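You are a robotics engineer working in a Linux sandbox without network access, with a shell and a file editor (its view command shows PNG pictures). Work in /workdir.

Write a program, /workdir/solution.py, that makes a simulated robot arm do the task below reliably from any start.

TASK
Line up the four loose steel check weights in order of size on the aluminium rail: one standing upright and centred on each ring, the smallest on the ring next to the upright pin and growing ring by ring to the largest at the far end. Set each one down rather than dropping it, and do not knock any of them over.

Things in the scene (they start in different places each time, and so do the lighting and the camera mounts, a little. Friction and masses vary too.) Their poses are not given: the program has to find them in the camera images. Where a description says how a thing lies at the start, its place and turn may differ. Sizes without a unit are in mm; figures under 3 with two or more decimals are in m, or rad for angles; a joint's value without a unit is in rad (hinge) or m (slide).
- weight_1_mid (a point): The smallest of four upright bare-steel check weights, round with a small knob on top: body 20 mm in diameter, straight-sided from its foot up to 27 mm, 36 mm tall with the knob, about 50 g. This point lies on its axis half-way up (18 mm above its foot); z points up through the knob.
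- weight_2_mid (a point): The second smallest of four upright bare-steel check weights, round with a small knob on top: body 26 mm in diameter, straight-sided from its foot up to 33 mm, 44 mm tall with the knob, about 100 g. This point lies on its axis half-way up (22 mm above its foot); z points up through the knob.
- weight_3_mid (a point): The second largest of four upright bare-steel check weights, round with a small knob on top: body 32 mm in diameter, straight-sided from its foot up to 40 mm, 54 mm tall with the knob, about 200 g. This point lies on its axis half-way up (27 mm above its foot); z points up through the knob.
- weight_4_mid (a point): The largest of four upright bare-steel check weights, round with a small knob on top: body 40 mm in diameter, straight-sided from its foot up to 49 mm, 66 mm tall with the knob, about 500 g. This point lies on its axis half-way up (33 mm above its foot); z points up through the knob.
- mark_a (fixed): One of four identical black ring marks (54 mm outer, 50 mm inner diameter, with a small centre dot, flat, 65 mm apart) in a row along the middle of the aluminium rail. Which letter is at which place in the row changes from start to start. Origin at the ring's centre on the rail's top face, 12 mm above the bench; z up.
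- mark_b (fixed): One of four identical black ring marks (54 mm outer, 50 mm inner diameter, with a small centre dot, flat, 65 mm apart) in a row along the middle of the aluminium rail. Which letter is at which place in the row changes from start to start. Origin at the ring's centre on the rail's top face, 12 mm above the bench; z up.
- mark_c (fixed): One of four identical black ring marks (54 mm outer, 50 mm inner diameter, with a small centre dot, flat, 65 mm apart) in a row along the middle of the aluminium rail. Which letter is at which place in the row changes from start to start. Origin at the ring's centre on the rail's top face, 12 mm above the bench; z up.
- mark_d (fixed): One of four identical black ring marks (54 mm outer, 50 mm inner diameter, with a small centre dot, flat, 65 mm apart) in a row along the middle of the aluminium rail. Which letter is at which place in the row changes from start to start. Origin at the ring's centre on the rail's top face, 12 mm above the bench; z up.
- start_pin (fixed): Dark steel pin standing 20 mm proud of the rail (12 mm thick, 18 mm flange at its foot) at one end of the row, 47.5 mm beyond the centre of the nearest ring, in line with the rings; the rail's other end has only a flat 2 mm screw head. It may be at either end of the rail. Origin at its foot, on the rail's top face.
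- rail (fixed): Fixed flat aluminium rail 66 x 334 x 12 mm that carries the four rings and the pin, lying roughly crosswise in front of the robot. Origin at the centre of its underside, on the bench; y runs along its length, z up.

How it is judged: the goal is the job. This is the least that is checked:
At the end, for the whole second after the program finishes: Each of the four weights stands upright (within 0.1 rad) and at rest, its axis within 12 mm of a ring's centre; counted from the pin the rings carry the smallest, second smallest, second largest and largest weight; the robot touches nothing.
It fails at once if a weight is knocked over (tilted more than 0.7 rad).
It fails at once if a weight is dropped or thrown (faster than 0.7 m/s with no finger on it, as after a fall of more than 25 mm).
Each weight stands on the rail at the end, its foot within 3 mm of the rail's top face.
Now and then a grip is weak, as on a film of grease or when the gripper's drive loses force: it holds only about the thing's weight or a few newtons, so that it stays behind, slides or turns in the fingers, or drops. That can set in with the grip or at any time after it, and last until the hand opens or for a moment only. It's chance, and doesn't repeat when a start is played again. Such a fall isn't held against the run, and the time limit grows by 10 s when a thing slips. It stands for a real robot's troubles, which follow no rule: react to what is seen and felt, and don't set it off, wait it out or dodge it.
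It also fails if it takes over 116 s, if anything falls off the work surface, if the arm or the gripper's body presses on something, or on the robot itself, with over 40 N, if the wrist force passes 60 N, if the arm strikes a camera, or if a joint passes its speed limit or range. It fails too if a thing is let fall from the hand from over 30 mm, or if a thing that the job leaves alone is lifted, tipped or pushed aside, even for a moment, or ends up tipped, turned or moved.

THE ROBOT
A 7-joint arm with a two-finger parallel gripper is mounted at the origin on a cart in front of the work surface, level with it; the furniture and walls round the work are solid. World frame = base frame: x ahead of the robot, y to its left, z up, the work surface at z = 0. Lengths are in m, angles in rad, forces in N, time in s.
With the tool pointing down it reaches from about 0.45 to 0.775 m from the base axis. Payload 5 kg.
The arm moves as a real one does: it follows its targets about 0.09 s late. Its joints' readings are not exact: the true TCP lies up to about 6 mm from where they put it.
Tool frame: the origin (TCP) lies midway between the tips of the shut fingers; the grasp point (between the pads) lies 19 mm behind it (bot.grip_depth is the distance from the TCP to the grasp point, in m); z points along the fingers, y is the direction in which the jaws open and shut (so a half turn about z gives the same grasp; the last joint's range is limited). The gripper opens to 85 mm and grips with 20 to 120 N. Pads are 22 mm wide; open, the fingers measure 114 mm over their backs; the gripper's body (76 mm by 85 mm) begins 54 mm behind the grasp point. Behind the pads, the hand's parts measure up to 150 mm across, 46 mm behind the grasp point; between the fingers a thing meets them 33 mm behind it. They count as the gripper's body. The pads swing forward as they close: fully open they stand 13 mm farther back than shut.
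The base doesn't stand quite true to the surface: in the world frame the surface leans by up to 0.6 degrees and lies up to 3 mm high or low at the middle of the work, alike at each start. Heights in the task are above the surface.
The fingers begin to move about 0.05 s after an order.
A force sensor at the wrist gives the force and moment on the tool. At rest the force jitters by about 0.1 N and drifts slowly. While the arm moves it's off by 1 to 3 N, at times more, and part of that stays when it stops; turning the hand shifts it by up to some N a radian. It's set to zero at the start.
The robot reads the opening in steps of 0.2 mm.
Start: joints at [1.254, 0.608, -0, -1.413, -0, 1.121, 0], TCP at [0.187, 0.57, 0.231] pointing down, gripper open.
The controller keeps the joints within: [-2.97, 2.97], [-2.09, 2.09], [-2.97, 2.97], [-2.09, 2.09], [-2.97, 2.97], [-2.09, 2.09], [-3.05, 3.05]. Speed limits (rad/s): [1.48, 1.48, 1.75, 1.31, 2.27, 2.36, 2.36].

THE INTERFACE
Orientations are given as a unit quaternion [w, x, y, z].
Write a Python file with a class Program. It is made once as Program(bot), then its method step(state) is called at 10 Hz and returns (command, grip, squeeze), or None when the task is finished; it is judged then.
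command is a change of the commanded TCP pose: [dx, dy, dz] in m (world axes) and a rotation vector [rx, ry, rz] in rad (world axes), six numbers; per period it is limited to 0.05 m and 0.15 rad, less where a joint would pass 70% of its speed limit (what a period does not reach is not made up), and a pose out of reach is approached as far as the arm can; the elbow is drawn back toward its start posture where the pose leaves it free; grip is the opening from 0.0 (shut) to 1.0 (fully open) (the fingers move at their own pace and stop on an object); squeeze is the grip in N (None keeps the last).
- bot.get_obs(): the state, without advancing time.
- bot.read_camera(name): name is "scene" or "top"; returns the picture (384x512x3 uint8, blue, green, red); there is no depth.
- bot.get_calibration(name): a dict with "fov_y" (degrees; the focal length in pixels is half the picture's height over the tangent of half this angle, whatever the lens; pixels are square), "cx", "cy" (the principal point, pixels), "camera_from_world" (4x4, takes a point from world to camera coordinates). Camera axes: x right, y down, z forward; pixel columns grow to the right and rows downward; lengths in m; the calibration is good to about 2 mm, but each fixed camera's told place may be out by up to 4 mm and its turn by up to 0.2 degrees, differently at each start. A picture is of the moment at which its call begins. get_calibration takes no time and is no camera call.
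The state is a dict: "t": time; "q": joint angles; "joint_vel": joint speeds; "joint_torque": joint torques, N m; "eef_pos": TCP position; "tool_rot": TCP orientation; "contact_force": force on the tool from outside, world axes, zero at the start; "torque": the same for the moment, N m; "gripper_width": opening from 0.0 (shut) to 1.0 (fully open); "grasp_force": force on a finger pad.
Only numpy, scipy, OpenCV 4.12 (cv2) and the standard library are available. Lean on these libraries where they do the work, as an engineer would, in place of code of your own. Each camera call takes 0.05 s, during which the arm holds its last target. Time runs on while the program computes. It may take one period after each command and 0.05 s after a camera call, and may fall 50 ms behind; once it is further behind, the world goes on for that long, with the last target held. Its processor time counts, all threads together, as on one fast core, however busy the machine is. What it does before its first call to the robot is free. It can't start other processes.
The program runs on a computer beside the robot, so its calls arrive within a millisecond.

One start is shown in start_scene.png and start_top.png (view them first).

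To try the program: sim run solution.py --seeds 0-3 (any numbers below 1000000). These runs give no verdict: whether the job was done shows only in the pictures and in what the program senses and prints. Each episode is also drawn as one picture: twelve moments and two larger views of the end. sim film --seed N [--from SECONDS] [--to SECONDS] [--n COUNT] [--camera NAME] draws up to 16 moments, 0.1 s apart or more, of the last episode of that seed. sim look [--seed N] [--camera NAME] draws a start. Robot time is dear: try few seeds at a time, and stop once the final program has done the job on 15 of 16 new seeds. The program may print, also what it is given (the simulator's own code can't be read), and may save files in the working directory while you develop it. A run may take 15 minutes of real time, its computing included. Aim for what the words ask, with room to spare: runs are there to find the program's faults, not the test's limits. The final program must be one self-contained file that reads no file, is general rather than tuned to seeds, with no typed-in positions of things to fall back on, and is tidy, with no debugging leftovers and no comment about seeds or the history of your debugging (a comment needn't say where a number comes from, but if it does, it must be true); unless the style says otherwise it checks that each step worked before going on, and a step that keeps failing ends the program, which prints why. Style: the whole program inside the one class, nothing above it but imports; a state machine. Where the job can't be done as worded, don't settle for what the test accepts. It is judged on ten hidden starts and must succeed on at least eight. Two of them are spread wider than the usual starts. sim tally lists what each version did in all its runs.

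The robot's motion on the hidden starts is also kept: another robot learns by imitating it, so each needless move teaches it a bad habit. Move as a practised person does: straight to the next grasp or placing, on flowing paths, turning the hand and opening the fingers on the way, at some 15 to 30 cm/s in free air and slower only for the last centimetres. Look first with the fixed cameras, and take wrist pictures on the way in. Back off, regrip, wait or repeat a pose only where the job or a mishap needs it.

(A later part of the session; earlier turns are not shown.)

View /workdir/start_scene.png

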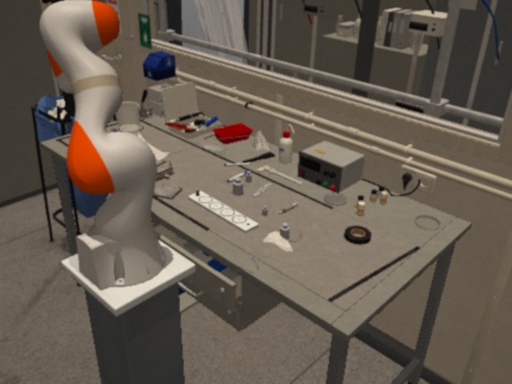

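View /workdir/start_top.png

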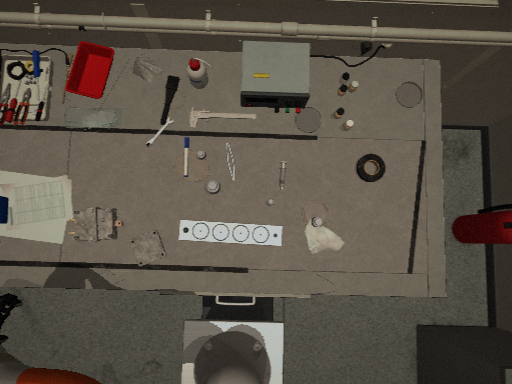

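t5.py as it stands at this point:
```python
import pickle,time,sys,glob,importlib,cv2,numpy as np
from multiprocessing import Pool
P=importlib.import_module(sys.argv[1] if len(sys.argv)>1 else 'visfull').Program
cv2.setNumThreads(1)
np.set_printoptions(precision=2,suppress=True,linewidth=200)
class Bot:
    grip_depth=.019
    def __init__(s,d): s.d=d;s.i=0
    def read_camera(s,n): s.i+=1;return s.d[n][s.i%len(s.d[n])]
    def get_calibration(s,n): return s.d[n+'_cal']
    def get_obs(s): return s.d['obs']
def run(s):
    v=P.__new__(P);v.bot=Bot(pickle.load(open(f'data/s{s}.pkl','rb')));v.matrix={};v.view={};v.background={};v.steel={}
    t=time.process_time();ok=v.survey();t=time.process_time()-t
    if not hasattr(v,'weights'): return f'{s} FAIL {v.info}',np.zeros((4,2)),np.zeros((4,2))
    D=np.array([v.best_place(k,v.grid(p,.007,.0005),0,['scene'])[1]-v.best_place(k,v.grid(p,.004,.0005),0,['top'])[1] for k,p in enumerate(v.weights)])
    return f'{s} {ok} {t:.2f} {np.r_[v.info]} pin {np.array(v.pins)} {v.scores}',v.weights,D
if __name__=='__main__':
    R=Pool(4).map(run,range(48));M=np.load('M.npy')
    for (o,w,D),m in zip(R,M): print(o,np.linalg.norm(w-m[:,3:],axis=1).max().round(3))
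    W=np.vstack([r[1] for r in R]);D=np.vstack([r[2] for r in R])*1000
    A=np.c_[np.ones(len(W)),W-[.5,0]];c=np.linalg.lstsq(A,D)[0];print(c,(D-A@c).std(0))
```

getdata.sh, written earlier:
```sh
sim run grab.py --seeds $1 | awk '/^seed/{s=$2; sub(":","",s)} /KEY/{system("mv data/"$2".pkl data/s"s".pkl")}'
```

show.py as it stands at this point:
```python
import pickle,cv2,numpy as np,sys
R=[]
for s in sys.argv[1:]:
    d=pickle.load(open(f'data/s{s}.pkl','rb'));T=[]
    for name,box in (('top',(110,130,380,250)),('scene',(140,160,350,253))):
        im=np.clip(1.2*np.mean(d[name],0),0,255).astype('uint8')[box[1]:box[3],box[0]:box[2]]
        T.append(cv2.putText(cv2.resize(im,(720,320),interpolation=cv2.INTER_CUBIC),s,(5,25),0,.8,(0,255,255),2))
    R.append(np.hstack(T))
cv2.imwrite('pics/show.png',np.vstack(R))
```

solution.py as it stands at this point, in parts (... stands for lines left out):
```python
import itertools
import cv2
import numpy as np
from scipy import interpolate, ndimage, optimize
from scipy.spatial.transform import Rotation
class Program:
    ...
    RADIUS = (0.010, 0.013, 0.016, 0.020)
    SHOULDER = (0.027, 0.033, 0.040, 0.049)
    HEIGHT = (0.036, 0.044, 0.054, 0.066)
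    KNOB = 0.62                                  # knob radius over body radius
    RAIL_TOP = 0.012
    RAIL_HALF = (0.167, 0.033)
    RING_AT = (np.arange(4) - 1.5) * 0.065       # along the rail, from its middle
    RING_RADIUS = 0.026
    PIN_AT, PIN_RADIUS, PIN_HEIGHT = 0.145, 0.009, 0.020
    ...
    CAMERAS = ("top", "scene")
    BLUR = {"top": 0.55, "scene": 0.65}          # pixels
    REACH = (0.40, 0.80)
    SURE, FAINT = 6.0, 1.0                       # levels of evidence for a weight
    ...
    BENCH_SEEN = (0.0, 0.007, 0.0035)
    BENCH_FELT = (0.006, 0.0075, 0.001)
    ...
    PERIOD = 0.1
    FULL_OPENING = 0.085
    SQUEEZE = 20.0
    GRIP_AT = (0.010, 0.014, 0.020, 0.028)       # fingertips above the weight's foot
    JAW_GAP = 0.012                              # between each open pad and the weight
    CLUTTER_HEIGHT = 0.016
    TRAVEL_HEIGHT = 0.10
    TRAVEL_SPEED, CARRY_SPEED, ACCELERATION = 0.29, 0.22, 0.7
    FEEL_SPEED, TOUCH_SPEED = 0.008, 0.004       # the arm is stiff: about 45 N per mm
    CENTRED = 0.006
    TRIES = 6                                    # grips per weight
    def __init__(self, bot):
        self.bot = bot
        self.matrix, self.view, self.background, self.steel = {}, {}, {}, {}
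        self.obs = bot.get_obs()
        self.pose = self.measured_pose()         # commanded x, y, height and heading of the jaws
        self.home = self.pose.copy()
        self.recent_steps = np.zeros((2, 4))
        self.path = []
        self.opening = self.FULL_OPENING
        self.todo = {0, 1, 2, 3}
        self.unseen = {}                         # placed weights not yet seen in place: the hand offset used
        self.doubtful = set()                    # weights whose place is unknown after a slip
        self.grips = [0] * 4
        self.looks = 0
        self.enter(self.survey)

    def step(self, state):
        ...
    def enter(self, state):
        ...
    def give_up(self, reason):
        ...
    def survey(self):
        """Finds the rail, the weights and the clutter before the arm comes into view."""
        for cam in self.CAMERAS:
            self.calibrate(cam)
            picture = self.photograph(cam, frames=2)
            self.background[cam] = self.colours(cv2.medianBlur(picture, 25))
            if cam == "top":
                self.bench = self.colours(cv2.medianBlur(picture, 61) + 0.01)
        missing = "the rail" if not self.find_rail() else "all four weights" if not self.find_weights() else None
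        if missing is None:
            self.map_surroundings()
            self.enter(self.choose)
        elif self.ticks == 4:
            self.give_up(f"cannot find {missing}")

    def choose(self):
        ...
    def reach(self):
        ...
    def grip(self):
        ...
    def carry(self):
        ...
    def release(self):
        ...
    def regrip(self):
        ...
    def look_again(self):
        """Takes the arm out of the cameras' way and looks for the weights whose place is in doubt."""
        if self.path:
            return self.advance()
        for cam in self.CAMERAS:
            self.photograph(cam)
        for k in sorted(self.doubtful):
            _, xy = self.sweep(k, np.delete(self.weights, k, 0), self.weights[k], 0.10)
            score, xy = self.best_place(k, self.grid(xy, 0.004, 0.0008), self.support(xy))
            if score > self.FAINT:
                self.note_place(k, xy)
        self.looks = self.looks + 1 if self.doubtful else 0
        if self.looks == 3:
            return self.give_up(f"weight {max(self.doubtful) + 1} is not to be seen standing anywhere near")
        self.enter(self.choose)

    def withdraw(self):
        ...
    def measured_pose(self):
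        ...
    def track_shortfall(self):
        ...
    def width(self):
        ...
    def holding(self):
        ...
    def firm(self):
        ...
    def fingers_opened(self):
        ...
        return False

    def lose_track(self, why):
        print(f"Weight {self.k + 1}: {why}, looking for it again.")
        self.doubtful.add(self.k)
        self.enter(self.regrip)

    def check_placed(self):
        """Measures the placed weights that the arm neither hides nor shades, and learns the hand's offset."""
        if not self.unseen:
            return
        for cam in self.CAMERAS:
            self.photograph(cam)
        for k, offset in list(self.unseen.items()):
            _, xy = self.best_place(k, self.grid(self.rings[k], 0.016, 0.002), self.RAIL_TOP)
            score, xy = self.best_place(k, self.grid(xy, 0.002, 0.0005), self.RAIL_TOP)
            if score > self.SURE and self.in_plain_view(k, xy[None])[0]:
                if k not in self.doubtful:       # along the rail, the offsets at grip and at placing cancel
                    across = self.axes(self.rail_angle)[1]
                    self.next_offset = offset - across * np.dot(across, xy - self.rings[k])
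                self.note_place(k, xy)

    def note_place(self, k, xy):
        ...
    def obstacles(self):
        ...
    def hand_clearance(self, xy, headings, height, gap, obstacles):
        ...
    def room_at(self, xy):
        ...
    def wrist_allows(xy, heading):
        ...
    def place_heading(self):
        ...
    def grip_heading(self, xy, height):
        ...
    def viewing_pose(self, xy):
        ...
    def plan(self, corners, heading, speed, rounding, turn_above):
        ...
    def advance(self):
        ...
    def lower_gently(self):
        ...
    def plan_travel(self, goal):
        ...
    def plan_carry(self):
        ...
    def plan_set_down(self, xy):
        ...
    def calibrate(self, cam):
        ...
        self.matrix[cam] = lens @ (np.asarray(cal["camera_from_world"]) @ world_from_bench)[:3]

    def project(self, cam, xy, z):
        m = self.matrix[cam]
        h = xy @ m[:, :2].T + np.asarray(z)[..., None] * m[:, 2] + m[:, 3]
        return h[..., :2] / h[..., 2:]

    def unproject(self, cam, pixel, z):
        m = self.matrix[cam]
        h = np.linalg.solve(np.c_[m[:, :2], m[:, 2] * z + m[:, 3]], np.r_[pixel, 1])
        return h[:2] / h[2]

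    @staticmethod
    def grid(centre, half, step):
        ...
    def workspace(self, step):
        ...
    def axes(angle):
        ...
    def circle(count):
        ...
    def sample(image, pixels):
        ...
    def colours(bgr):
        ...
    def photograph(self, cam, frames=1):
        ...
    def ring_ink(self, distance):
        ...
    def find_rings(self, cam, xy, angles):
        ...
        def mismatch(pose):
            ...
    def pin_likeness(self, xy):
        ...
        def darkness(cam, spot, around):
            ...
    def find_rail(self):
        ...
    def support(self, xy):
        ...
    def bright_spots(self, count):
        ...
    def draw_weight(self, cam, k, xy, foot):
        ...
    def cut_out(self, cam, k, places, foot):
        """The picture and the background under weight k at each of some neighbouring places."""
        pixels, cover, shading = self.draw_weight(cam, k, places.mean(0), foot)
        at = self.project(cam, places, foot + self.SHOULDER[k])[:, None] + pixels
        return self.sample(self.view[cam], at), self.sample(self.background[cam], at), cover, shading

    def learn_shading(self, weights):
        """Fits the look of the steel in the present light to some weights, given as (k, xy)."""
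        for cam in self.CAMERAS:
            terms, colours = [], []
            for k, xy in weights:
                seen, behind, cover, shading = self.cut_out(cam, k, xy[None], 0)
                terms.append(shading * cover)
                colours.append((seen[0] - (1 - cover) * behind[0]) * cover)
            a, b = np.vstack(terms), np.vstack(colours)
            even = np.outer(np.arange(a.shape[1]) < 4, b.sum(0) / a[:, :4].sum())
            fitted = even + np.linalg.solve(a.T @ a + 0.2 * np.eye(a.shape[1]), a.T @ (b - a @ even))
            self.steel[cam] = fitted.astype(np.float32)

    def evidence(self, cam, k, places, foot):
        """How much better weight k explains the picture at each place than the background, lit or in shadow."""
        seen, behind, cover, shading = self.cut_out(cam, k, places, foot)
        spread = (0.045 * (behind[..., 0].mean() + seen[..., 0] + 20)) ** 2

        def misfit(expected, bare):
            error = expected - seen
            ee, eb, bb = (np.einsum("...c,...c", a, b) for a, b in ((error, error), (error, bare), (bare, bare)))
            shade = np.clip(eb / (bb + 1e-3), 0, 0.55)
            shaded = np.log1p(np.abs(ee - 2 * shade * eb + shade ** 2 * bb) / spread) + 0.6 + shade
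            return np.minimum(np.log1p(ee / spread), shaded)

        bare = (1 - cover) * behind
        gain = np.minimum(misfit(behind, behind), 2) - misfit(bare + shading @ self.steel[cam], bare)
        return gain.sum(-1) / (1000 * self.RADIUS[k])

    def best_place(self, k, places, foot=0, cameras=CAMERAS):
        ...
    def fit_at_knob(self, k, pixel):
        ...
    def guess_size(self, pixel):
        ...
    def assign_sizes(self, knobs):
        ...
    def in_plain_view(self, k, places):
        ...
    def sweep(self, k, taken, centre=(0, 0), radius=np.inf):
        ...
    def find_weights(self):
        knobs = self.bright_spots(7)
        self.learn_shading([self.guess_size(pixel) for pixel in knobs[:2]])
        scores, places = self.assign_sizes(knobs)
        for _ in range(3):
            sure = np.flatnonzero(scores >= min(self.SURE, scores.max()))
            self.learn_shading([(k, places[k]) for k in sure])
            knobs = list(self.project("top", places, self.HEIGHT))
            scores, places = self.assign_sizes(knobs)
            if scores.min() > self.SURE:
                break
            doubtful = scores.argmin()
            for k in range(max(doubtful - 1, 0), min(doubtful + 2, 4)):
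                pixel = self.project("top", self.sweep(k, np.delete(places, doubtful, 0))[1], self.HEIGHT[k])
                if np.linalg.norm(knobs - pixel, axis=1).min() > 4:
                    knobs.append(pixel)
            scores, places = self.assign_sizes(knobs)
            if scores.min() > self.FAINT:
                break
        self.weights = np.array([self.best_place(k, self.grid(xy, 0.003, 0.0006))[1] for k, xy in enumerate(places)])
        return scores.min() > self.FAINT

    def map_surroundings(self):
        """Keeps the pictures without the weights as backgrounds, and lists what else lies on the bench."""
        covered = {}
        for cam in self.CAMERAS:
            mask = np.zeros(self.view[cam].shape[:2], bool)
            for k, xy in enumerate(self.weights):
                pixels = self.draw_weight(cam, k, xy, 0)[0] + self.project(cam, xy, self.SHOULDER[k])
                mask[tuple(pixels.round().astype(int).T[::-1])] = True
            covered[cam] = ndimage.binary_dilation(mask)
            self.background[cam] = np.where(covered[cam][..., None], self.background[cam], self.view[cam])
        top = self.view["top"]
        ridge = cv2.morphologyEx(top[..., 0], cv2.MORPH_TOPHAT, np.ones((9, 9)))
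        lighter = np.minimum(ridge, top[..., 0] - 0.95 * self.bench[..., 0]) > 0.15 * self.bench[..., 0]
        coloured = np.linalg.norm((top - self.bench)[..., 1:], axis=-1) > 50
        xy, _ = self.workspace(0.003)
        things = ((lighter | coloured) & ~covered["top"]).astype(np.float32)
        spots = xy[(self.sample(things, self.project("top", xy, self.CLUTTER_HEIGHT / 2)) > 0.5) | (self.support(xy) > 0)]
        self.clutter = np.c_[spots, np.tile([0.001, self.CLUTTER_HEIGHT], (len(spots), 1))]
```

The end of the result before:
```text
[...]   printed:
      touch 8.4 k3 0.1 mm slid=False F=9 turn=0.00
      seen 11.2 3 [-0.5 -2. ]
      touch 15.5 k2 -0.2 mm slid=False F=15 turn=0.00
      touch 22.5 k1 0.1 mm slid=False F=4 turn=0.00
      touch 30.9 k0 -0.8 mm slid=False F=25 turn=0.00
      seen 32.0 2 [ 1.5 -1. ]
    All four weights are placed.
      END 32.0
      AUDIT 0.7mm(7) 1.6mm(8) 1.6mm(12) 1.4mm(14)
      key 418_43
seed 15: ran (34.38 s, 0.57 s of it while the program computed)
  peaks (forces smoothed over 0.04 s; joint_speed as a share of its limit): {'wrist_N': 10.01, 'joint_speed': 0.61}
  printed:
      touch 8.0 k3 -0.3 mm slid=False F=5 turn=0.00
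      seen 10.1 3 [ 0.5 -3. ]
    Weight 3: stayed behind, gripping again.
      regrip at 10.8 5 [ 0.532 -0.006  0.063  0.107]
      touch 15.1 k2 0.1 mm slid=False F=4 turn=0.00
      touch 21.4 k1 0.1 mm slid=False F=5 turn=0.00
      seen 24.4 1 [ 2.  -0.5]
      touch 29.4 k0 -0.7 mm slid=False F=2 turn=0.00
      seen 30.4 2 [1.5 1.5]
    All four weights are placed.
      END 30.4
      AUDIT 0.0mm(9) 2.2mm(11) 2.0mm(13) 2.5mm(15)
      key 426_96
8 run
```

```bash
cd /workdir; for r in 25-27 30-31 40-45; do sim run dev.py --seeds $r | grep -v -e drawn -e printed -e '  seen' -e 'All four' -e 'touch.* -\?0\.. mm slid=False'; done
```

```text
seed 25: ran (32.48 s, 0.58 s of it while the program computed)
  peaks (forces smoothed over 0.04 s; joint_speed as a share of its limit): {'wrist_N': 17.61, 'joint_speed': 0.58}
      touch 26.4 k0 -2.7 mm slid=False F=2 turn=0.00
    Weight 1: it moved in the fingers, its place needs a look.
      END 28.6
      AUDIT 4.1mm(7) 4.4mm(8) 0.7mm(10) 1.0mm(9)
      key 529_-139
seed 26: ran (40.71 s, 0.61 s of it while the program computed)
  peaks (forces smoothed over 0.04 s; joint_speed as a share of its limit): {'wrist_N': 17.93, 'joint_speed': 0.5}
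      END 36.5
      AUDIT 0.7mm(6) 0.7mm(10) 0.0mm(10) 4.9mm(15)
      key 522_103
seed 27: ran (31.42 s, 0.82 s of it while the program computed)
  peaks (forces smoothed over 0.04 s; joint_speed as a share of its limit): {'wrist_N': 17.1, 'joint_speed': 0.59}
      END 26.7
      AUDIT 1.4mm(7) 0.7mm(8) 0.7mm(12) 1.6mm(13)
      key 507_-112
3 run
seed 30: ran (35.25 s, 0.55 s of it while the program computed)
  peaks (forces smoothed over 0.04 s; joint_speed as a share of its limit): {'wrist_N': 45.95, 'joint_speed': 0.57}
    Weight 3: stayed behind, gripping again.
      regrip at 10.4 5 [ 0.604 -0.093  0.063 -0.157]
    Weight 2: the grip has gone slack, setting it down.
      touch 21.9 k1 5.3 mm slid=True F=43 turn=0.00
    Weight 2: it moved in the fingers, its place needs a look.
      END 31.4
      AUDIT 1.6mm(5) 1.0mm(6) 1.0mm(7) 1.4mm(9)
      key 432_-167
seed 31: ran (36.59 s, 0.59 s of it while the program computed)
  peaks (forces smoothed over 0.04 s; joint_speed as a share of its limit): {'wrist_N': 17.4, 'joint_speed': 0.6}
      END 31.5
      AUDIT 2.1mm(6) 0.7mm(13) 2.1mm(14) 2.9mm(17)
      key 463_-231
2 run
seed 40: ran (36.48 s, 0.58 s of it while the program computed)
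  peaks (forces smoothed over 0.04 s; joint_speed as a share of its limit): {'wrist_N': 17.62, 'joint_speed': 0.6}
      END 31.6
      AUDIT 0.7mm(8) 1.0mm(11) 2.9mm(14) 4.4mm(18)
      key 508_-179
seed 41: ran (34.28 s, 0.58 s of it while the program computed)
  peaks (forces smoothed over 0.04 s; joint_speed as a share of its limit): {'wrist_N': 19.49, 'joint_speed': 0.59}
      END 29.6
      AUDIT 0.7mm(8) 0.7mm(10) 1.4mm(12) 2.0mm(15)
      key 509_-108
seed 42: ran (33.5 s, 0.9 s of it while the program computed)
  peaks (forces smoothed over 0.04 s; joint_speed as a share of its limit): {'wrist_N': 22.0, 'joint_speed': 0.61}
      END 28.7
      AUDIT 1.0mm(9) 1.4mm(12) 0.7mm(15) 0.7mm(17)
      key 422_-152
seed 43: ran (33.46 s, 0.86 s of it while the program computed)
  peaks (forces smoothed over 0.04 s; joint_speed as a share of its limit): {'wrist_N': 10.09, 'joint_speed': 0.59}
      END 28.4
      AUDIT 1.0mm(11) 0.7mm(15) 4.3mm(18) 3.6mm(22)
      key 556_-202
seed 44: ran (35.87 s, 0.87 s of it while the program computed)
  peaks (forces smoothed over 0.04 s; joint_speed as a share of its limit): {'wrist_N': 24.83, 'joint_speed': 0.6}
      touch 7.9 k3 3.8 mm slid=True F=21 turn=0.00
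    Weight 4: it moved in the fingers, its place needs a look.
    Weight 3: stayed behind, gripping again.
      regrip at 10.8 5 [0.67  0.018 0.063 0.013]
      END 30.8
      AUDIT 0.7mm(7) 1.6mm(8) 4.1mm(9) 3.5mm(13)
      key 538_-201
seed 45: ran (33.57 s, 0.57 s of it while the program computed)
  peaks (forces smoothed over 0.04 s; joint_speed as a share of its limit): {'wrist_N': 17.03, 'joint_speed': 0.61}
      END 29.5
      AUDIT 1.4mm(7) 1.6mm(10) 0.7mm(14) 1.4mm(20)
      key 456_33
6 run
```

```bash
cd /workdir; bash getdata.sh 48-95; cp solution.py sol_prev.py; python3 - <<'E'
s=open('solution.py').read()
def rep(a,b):
    global s
    assert s.count(a)==1,a
    s=s.replace(a,b)
rep('''        """The picture and the background under weight k at each of some neighbouring places."""
''','''        """For weight k at each of some neighbouring places: the picture and the background under it, and which
        of those pixels no nearer weight hides."""
''')
rep("""        return self.sample(self.view[cam], at), self.sample(self.background[cam], at), cover, shading
""","""        nearest = ndimage.map_coordinates(self.nearest[cam], (at[..., 1], at[..., 0]), order=0, mode="nearest")
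        visible = nearest > self.depth(cam, places)[:, None] - 0.02
        return self.sample(self.view[cam], at), self.sample(self.background[cam], at), visible, cover, shading

    def map_depths(self, weights):
        \"\"\"Notes for each pixel the depth of the nearest of some weights, given as (k, xy), that covers it.\"\"\"
        for cam in self.CAMERAS:
            nearest = self.nearest[cam] = np.full(self.view[cam].shape[:2], np.inf)
            for k, xy in weights:
                foot = self.support(xy)
                pixels = self.draw_weight(cam, k, xy, foot)[0] + self.project(cam, xy, foot + self.SHOULDER[k])
                cells = tuple(np.clip(pixels.round().astype(int)[:, ::-1], 0, np.array(nearest.shape) - 1).T)
                nearest[cells] = np.minimum(nearest[cells], self.depth(cam, xy))
""")
rep("""                seen, behind, cover, shading = self.cut_out(cam, k, xy[None], 0)
                terms.append(shading * cover)
                colours.append((seen[0] - (1 - cover) * behind[0]) * cover)""","""                seen, behind, visible, cover, shading = self.cut_out(cam, k, xy[None], 0)
                terms.append(shading * cover * visible.T)
                colours.append((seen[0] - (1 - cover) * behind[0]) * cover * visible.T)""")
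rep("        seen, behind, cover, shading = self.cut_out(cam, k, places, foot)","        seen, behind, visible, cover, shading = self.cut_out(cam, k, places, foot)")
rep("return gain.sum(-1) /","return (gain * visible).sum(-1) /")
rep("""    def unproject(""","""    def depth(self, cam, xy):
        return xy @ self.matrix[cam][2, :2] + self.matrix[cam][2, 3]

    def unproject(""")
rep("""        knobs = self.bright_spots(7)
""","""        \"\"\"Learns the steel's look from the clearest spots, then settles which weight stands where.\"\"\"
        self.map_depths([])
        knobs = self.bright_spots(7)
""")
rep("""            sure = np.flatnonzero(scores >= min(self.SURE, scores.max()))
            self.learn_shading([(k, places[k]) for k in sure])
""","""            sure = [(k, places[k]) for k in range(4) if scores[k] >= min(self.SURE, scores.max())]
            self.map_depths(sure)
            self.learn_shading(sure)
""")
a=s.index("        covered = {}\n");b=s.index("            self.background[cam] = np.where")
s=s[:a]+"""        self.map_depths(list(enumerate(self.weights)))
        covered = {cam: ndimage.binary_dilation(np.isfinite(self.nearest[cam])) for cam in self.CAMERAS}
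        for cam in self.CAMERAS:
"""+s[b:]
rep("self.matrix, self.view, self.background, self.steel = {}, {}, {}, {}","self.matrix, self.view, self.background, self.nearest, self.steel = {}, {}, {}, {}, {}    # by camera")
rep("""        for cam in self.CAMERAS:
            self.photograph(cam)
        for k in sorted""","""        self.take_pictures()
        for k in sorted""")
rep("""        for cam in self.CAMERAS:
            self.photograph(cam)
        for k, offset""","""        self.take_pictures()
        for k, offset""")
rep("""    def check_placed(""","""    def take_pictures(self):
        for cam in self.CAMERAS:
            self.photograph(cam)
        self.map_depths([(k, xy) for k, xy in enumerate(self.weights) if k not in self.doubtful])

    def check_placed(""")
s=s.replace("doubtful = scores.argmin()","worst = scores.argmin()").replace("max(doubtful - 1, 0), min(doubtful + 2, 4)","max(worst - 1, 0), min(worst + 2, 4)").replace("np.delete(places, doubtful, 0)","np.delete(places, worst, 0)")
open('solution.py','w').write(s)
E
cat > t7.py <<'E'
import pickle,time,cv2,numpy as np,solution,sol_prev
from multiprocessing import Pool
from t5 import Bot
def run(s):
    out=[]
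    for M in(solution,sol_prev):
        d=pickle.load(open(f'data/s{s}.pkl','rb'));v=M.Program(Bot(d));v.step(d['obs'])
        if v.state!=v.reach: out.append(None);continue
        sc=np.array([[v.evidence(c,k,v.weights[k][None],0)[0] for c in v.CAMERAS] for k in range(4)])
        hid=[1-v.cut_out('scene',k,v.weights[k][None],0)[2].mean() for k in range(4)]
        out.append((v.weights,sc,v.pin_likeness(v.pin)-v.pin_likeness(2*v.rail-v.pin),max(hid)))
        if M is solution:
            im=cv2.resize(d['top'][0],None,fx=1.5,fy=1.5,interpolation=cv2.INTER_CUBIC)
            for k,p in enumerate(list(v.weights)+[v.pin]):
                u=(v.project('top',p,.03)*1.5).astype(int);cv2.putText(im,'1234P'[k],(int(u[0])+8,int(u[1])-6),0,.45,(0,255,255),1)
    return out,im[195:395,170:570]
if __name__=='__main__':
    R=Pool(4).map(run,range(96))
    for s,((a,b),im) in enumerate(R):
        if a is None or b is None: print(s,'FAIL',a is None,b is None);continue
        dd=np.linalg.norm(a[0]-b[0],axis=1).max()*1000
        if dd>1 or a[1].sum(1).min()<7 or a[2]<.55 or a[3]>.15: print(s,'diff %.1f pin %.2f hid %.2f'%(dd,a[2],a[3]),a[1].ravel().round(1))
    T=[r[1] for r in R[48:]]
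    for j in(0,1): cv2.imwrite(f'pics/v{j}.png',np.vstack([np.hstack(T[i:i+4]) for i in range(24*j,24*j+24,4)]))
E
OMP_NUM_THREADS=1 python3 t7.py
```

View /workdir/pics/v0.png

View /workdir/pics/v1.png

```text
multiprocessing.pool.RemoteTraceback: 
"""
Traceback (most recent call last):
  File "/workdir/t7.py", line 16, in run
    return out,im[195:395,170:570]
               ^^
UnboundLocalError: cannot access local variable 'im' where it is not associated with a value
"""

The above exception was the direct cause of the following exception:

Traceback (most recent call last):
  File "/workdir/t7.py", line 18, in <module>
    R=Pool(4).map(run,range(96))
UnboundLocalError: cannot access local variable 'im' where it is not associated with a value
```

```text
The path /workdir/pics/v0.png does not exist. Please provide a valid path.
```

```text
The path /workdir/pics/v1.png does not exist. Please provide a valid path.
```

```bash
cd /workdir; sed -i "s/^    out=\[\]/    out=[];im=cv2.resize(pickle.load(open(f'data\/s{s}.pkl','rb'))['top'][0],None,fx=1.5,fy=1.5)/" t7.py; OMP_NUM_THREADS=1 python3 -u t7.py
```

View /workdir/pics/v0.png

View /workdir/pics/v1.png

```text
10 diff 0.0 pin 0.64 hid 0.18 [ 5.   8.9  6.3 13.   9.2 11.7 11.4 10.2]
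19 diff 0.0 pin 0.95 hid 0.00 [ 2.7  3.2  4.7  5.6  4.5  6.9  5.5 12.6]
27 diff 0.0 pin 0.76 hid 0.01 [ 0.4  4.1  6.5  7.8  6.9 11.6 10.6 10.6]
31 diff 0.0 pin 0.73 hid 0.00 [4.5 3.1 5.3 5.9 1.7 5.1 9.8 7.4]
33 diff 0.0 pin 0.73 hid 0.00 [3.6 2.9 5.3 6.5 7.2 5.7 8.8 7.9]
35 diff 0.0 pin 0.51 hid 0.00 [ 2.7  6.5  5.5  7.7  6.1 10.6  8.6 16.9]
42 diff 0.0 pin 0.71 hid 0.00 [ 3.   3.7  5.8  6.4  7.1  6.7 10.1  9.5]
43 diff 0.0 pin 0.85 hid 0.00 [ 4.6  6.5  2.2  1.7  8.1 10.7 10.3 13.7]
49 diff 0.0 pin 0.93 hid 0.00 [3.5 3.2 5.9 4.5 5.8 8.5 7.8 9.5]
53 diff 1.2 pin 0.97 hid 0.25 [ 5.5  5.   7.1 11.9  7.9  7.4  9.8 13. ]
57 diff 0.0 pin 0.42 hid 0.00 [ 5.5  5.1  7.7 10.8  9.2 10.5 11.7 13.6]
59 diff 1.3 pin 0.67 hid 0.55 [ 5.7  8.6  7.   2.   7.2  9.5  9.9 10.7]
62 diff 0.0 pin 0.96 hid 0.00 [ 4.4 -0.5  6.3  9.8  8.6 10.4 11.4 11.1]
63 diff 0.8 pin 0.90 hid 0.24 [ 4.3  5.6  5.8 10.6  8.7  6.9  9.3 13.1]
72 diff 0.0 pin 0.83 hid 0.00 [0.3 5.3 6.2 5.2 5.  6.4 9.8 8.8]
86 diff 0.0 pin 0.75 hid 0.20 [ 5.6  6.2  7.5  7.9  9.3 13.9 11.5 12.8]
90 FAIL True True
93 diff 0.0 pin 0.46 hid 0.02 [ 4.3  7.4  6.7  6.6  7.7 10.3 10.9 11. ]
94 FAIL True True
```

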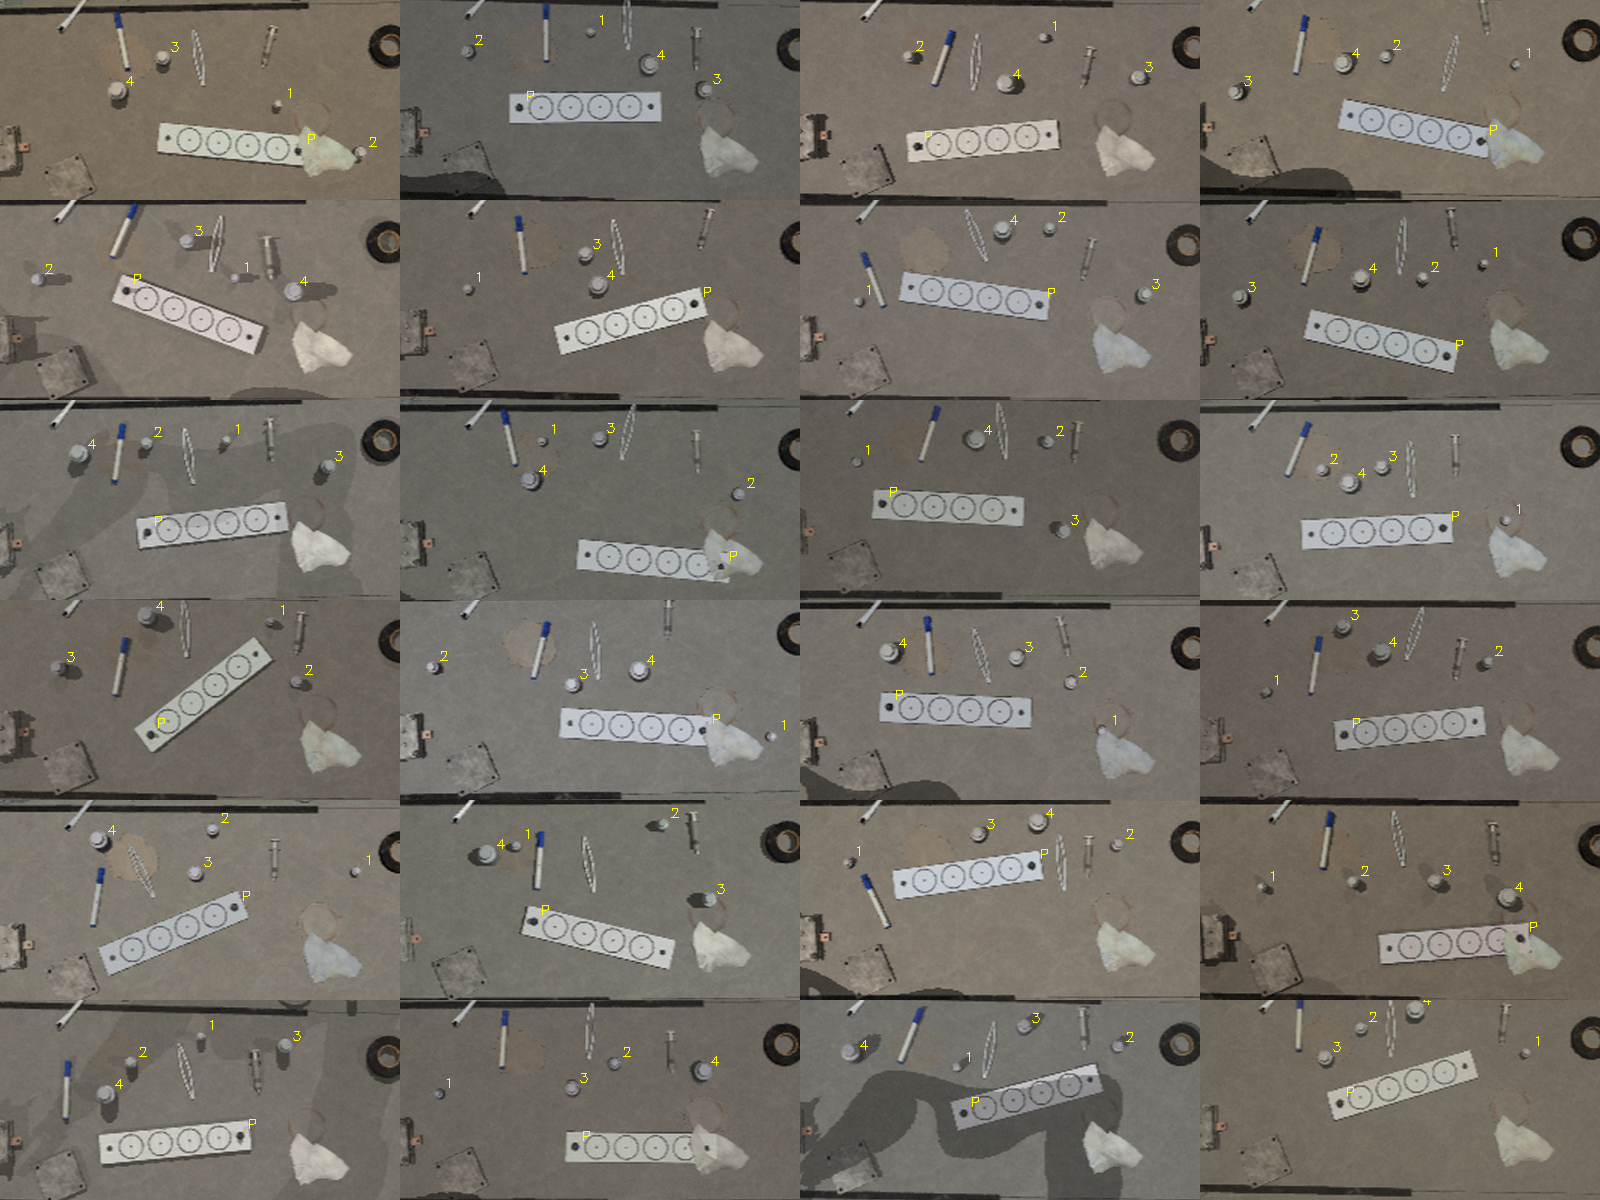

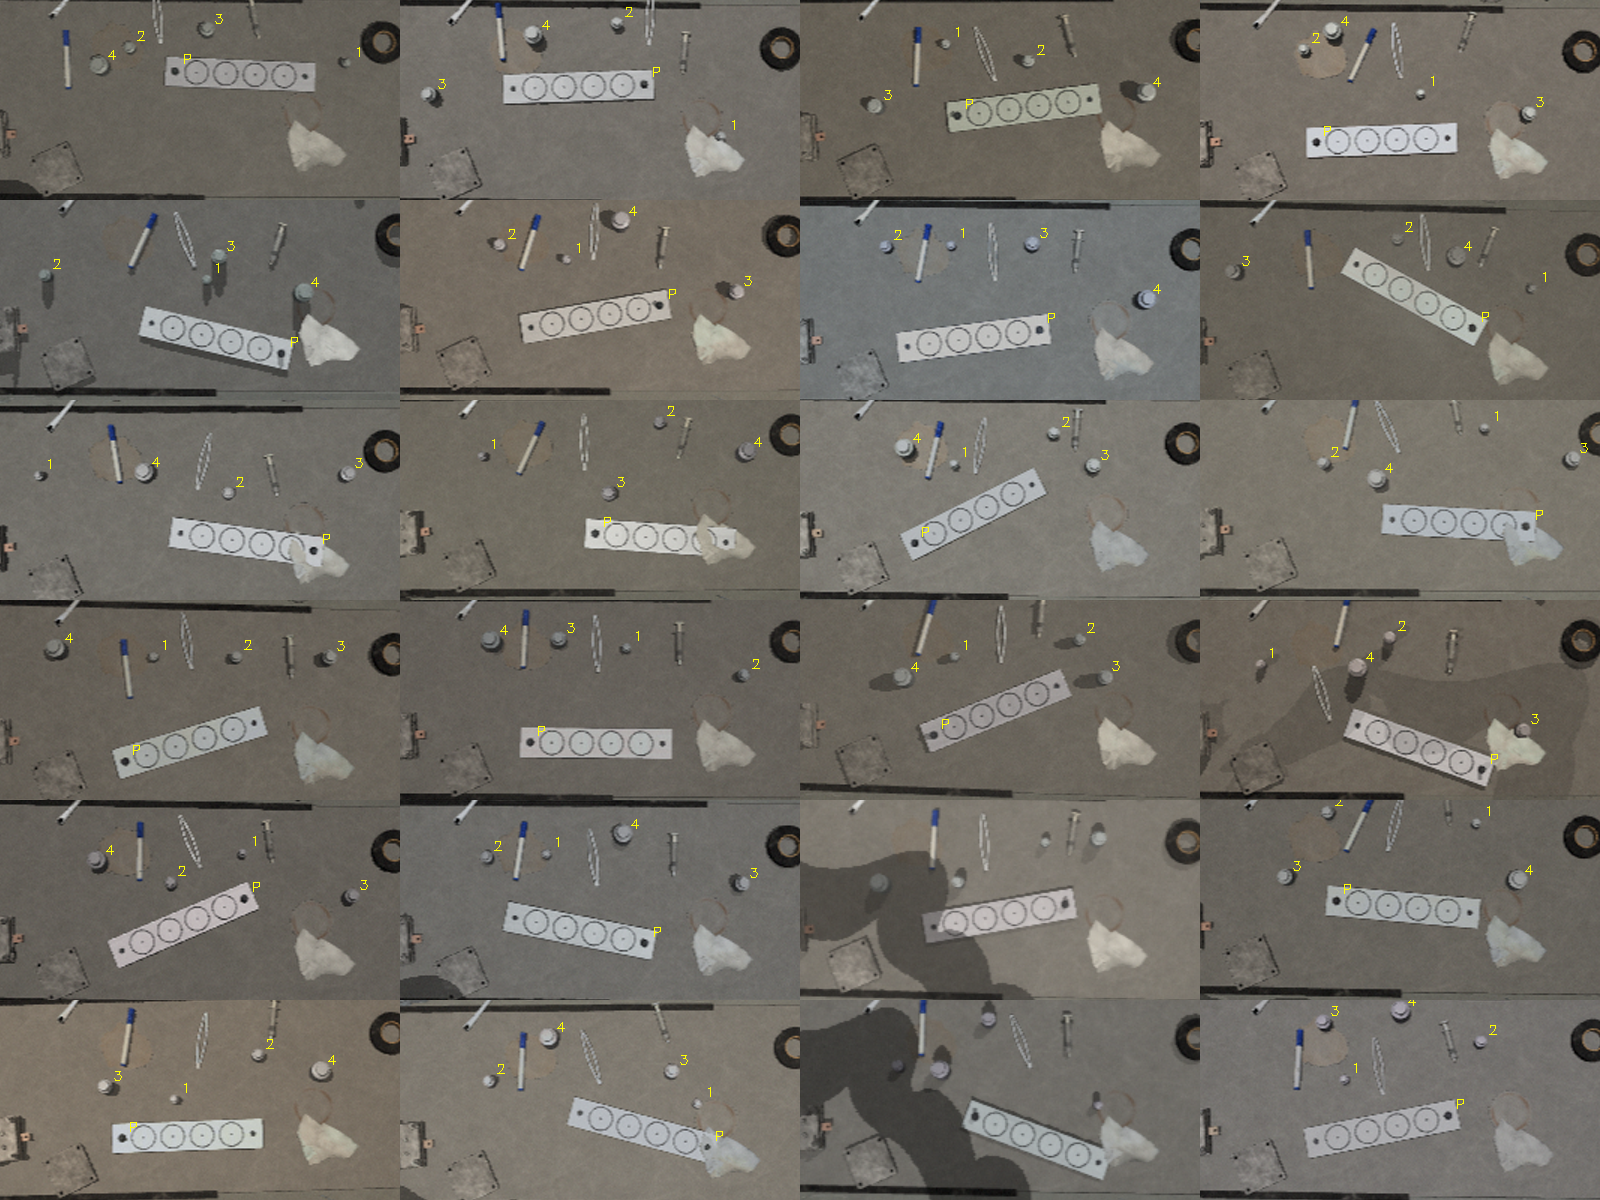

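```bash
cd /workdir; cat > t8.py <<'E'
import pickle,time,cv2,numpy as np,solution
from multiprocessing import Pool
from t5 import Bot
def run(s):
    d=pickle.load(open(f'data/s{s}.pkl','rb'));v=solution.Program(Bot(d));v.step(d['obs']);out=[]
    st=dict(v.steel)
    for i,px in enumerate(v.bright_spots(10)):
        sc=[]
        for k in range(4):
            xy=v.unproject('top',px,v.HEIGHT[k])
            for _ in range(2):
                v.learn_shading([(k,xy)]);e,xy=v.best_place(k,v.grid(xy,.004,.002))
            sc.append(e)
        dist=np.linalg.norm(v.weights-xy,axis=1);u=px.astype(int)
        out.append((s,i,dist.argmin() if dist.min()<.015 else -1,*xy,*sc,v.background['top'][u[1],u[0],0]/np.percentile(v.bench[150:250,150:350,0],70)))
    return out
if __name__=='__main__':
    R=np.array(sum(Pool(4).map(run,range(96)),[]))
    print(R[np.isin(R[:,0],(90,94))])
    R=R[~np.isin(R[:,0],(90,94))]
    for k in range(4): print(k,np.percentile(R[R[:,2]==k,5+k],[0,5,50]),np.percentile(R[R[:,2]<0,5+k],[50,95,99,100]))
E
OMP_NUM_THREADS=1 python3 t8.py; python3 show.py 90 94
```

View /workdir/pics/show.png

```text
[[90.    0.    0.    0.64 -0.13 12.21  8.91  5.88  2.25  1.  ]
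 [90.    1.    1.    0.56  0.06 14.88 14.25 11.28  8.09  0.96]
 [90.    2.    2.    0.66 -0.24 16.91 19.15 18.66 13.63  0.99]
 [90.    3.   -1.    0.55  0.22 12.03 13.54 16.14 17.99  0.63]
 [90.    4.   -1.    0.54  0.41  9.2   8.99  9.43  8.68  0.64]
 [90.    5.   -1.    0.72  0.28  4.23  1.3  -1.   -4.24  0.99]
 [90.    6.   -1.    0.7  -0.19  2.54  1.63 -0.62 -1.33  0.99]
 [90.    7.   -1.    0.66  0.11  1.51 -0.99 -3.85 -6.81  0.99]
 [90.    8.   -1.    0.6  -0.    2.7   1.58  1.13 -0.13  1.  ]
 [90.    9.   -1.    0.62  0.11  3.61  2.12  0.14 -1.52  0.97]
 [94.    0.   -1.    0.5  -0.21 13.09  8.9   4.98  0.86  0.99]
 [94.    1.    1.    0.58  0.22 14.61 14.1  12.33  9.28  0.57]
 [94.    2.    2.    0.69  0.03 14.96 17.84 17.45 11.4   0.99]
 [94.    3.   -1.    0.68  0.17  1.23 -2.08 -6.7  -9.49  0.98]
 [94.    4.   -1.    0.47  0.48  7.28  5.27  4.45  2.9   0.95]
 [94.    5.   -1.    0.4   0.45  3.01  2.29  2.01  3.18  0.95]
 [94.    6.   -1.    0.69 -0.15  1.28 -0.29 -1.38 -4.34  1.01]
 [94.    7.   -1.    0.59  0.49  5.57  6.12  5.27  2.63  0.57]
 [94.    8.   -1.    0.62  0.17  3.72  1.91  0.77 -0.66  0.81]
 [94.    9.   -1.    0.42  0.5   4.01  2.32  1.01 -0.9   0.96]]
0 [ 7.    8.29 10.97] [-5.72 -1.26 -0.68 -0.28]
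1 [ 9.33 10.49 14.2 ] [-8.07 -2.3  -1.27 -0.43]
2 [11.64 12.25 17.19] [-10.59  -3.46  -2.34  -1.17]
3 [12.7  15.14 20.37] [-13.04  -4.57  -2.94   0.77]
```

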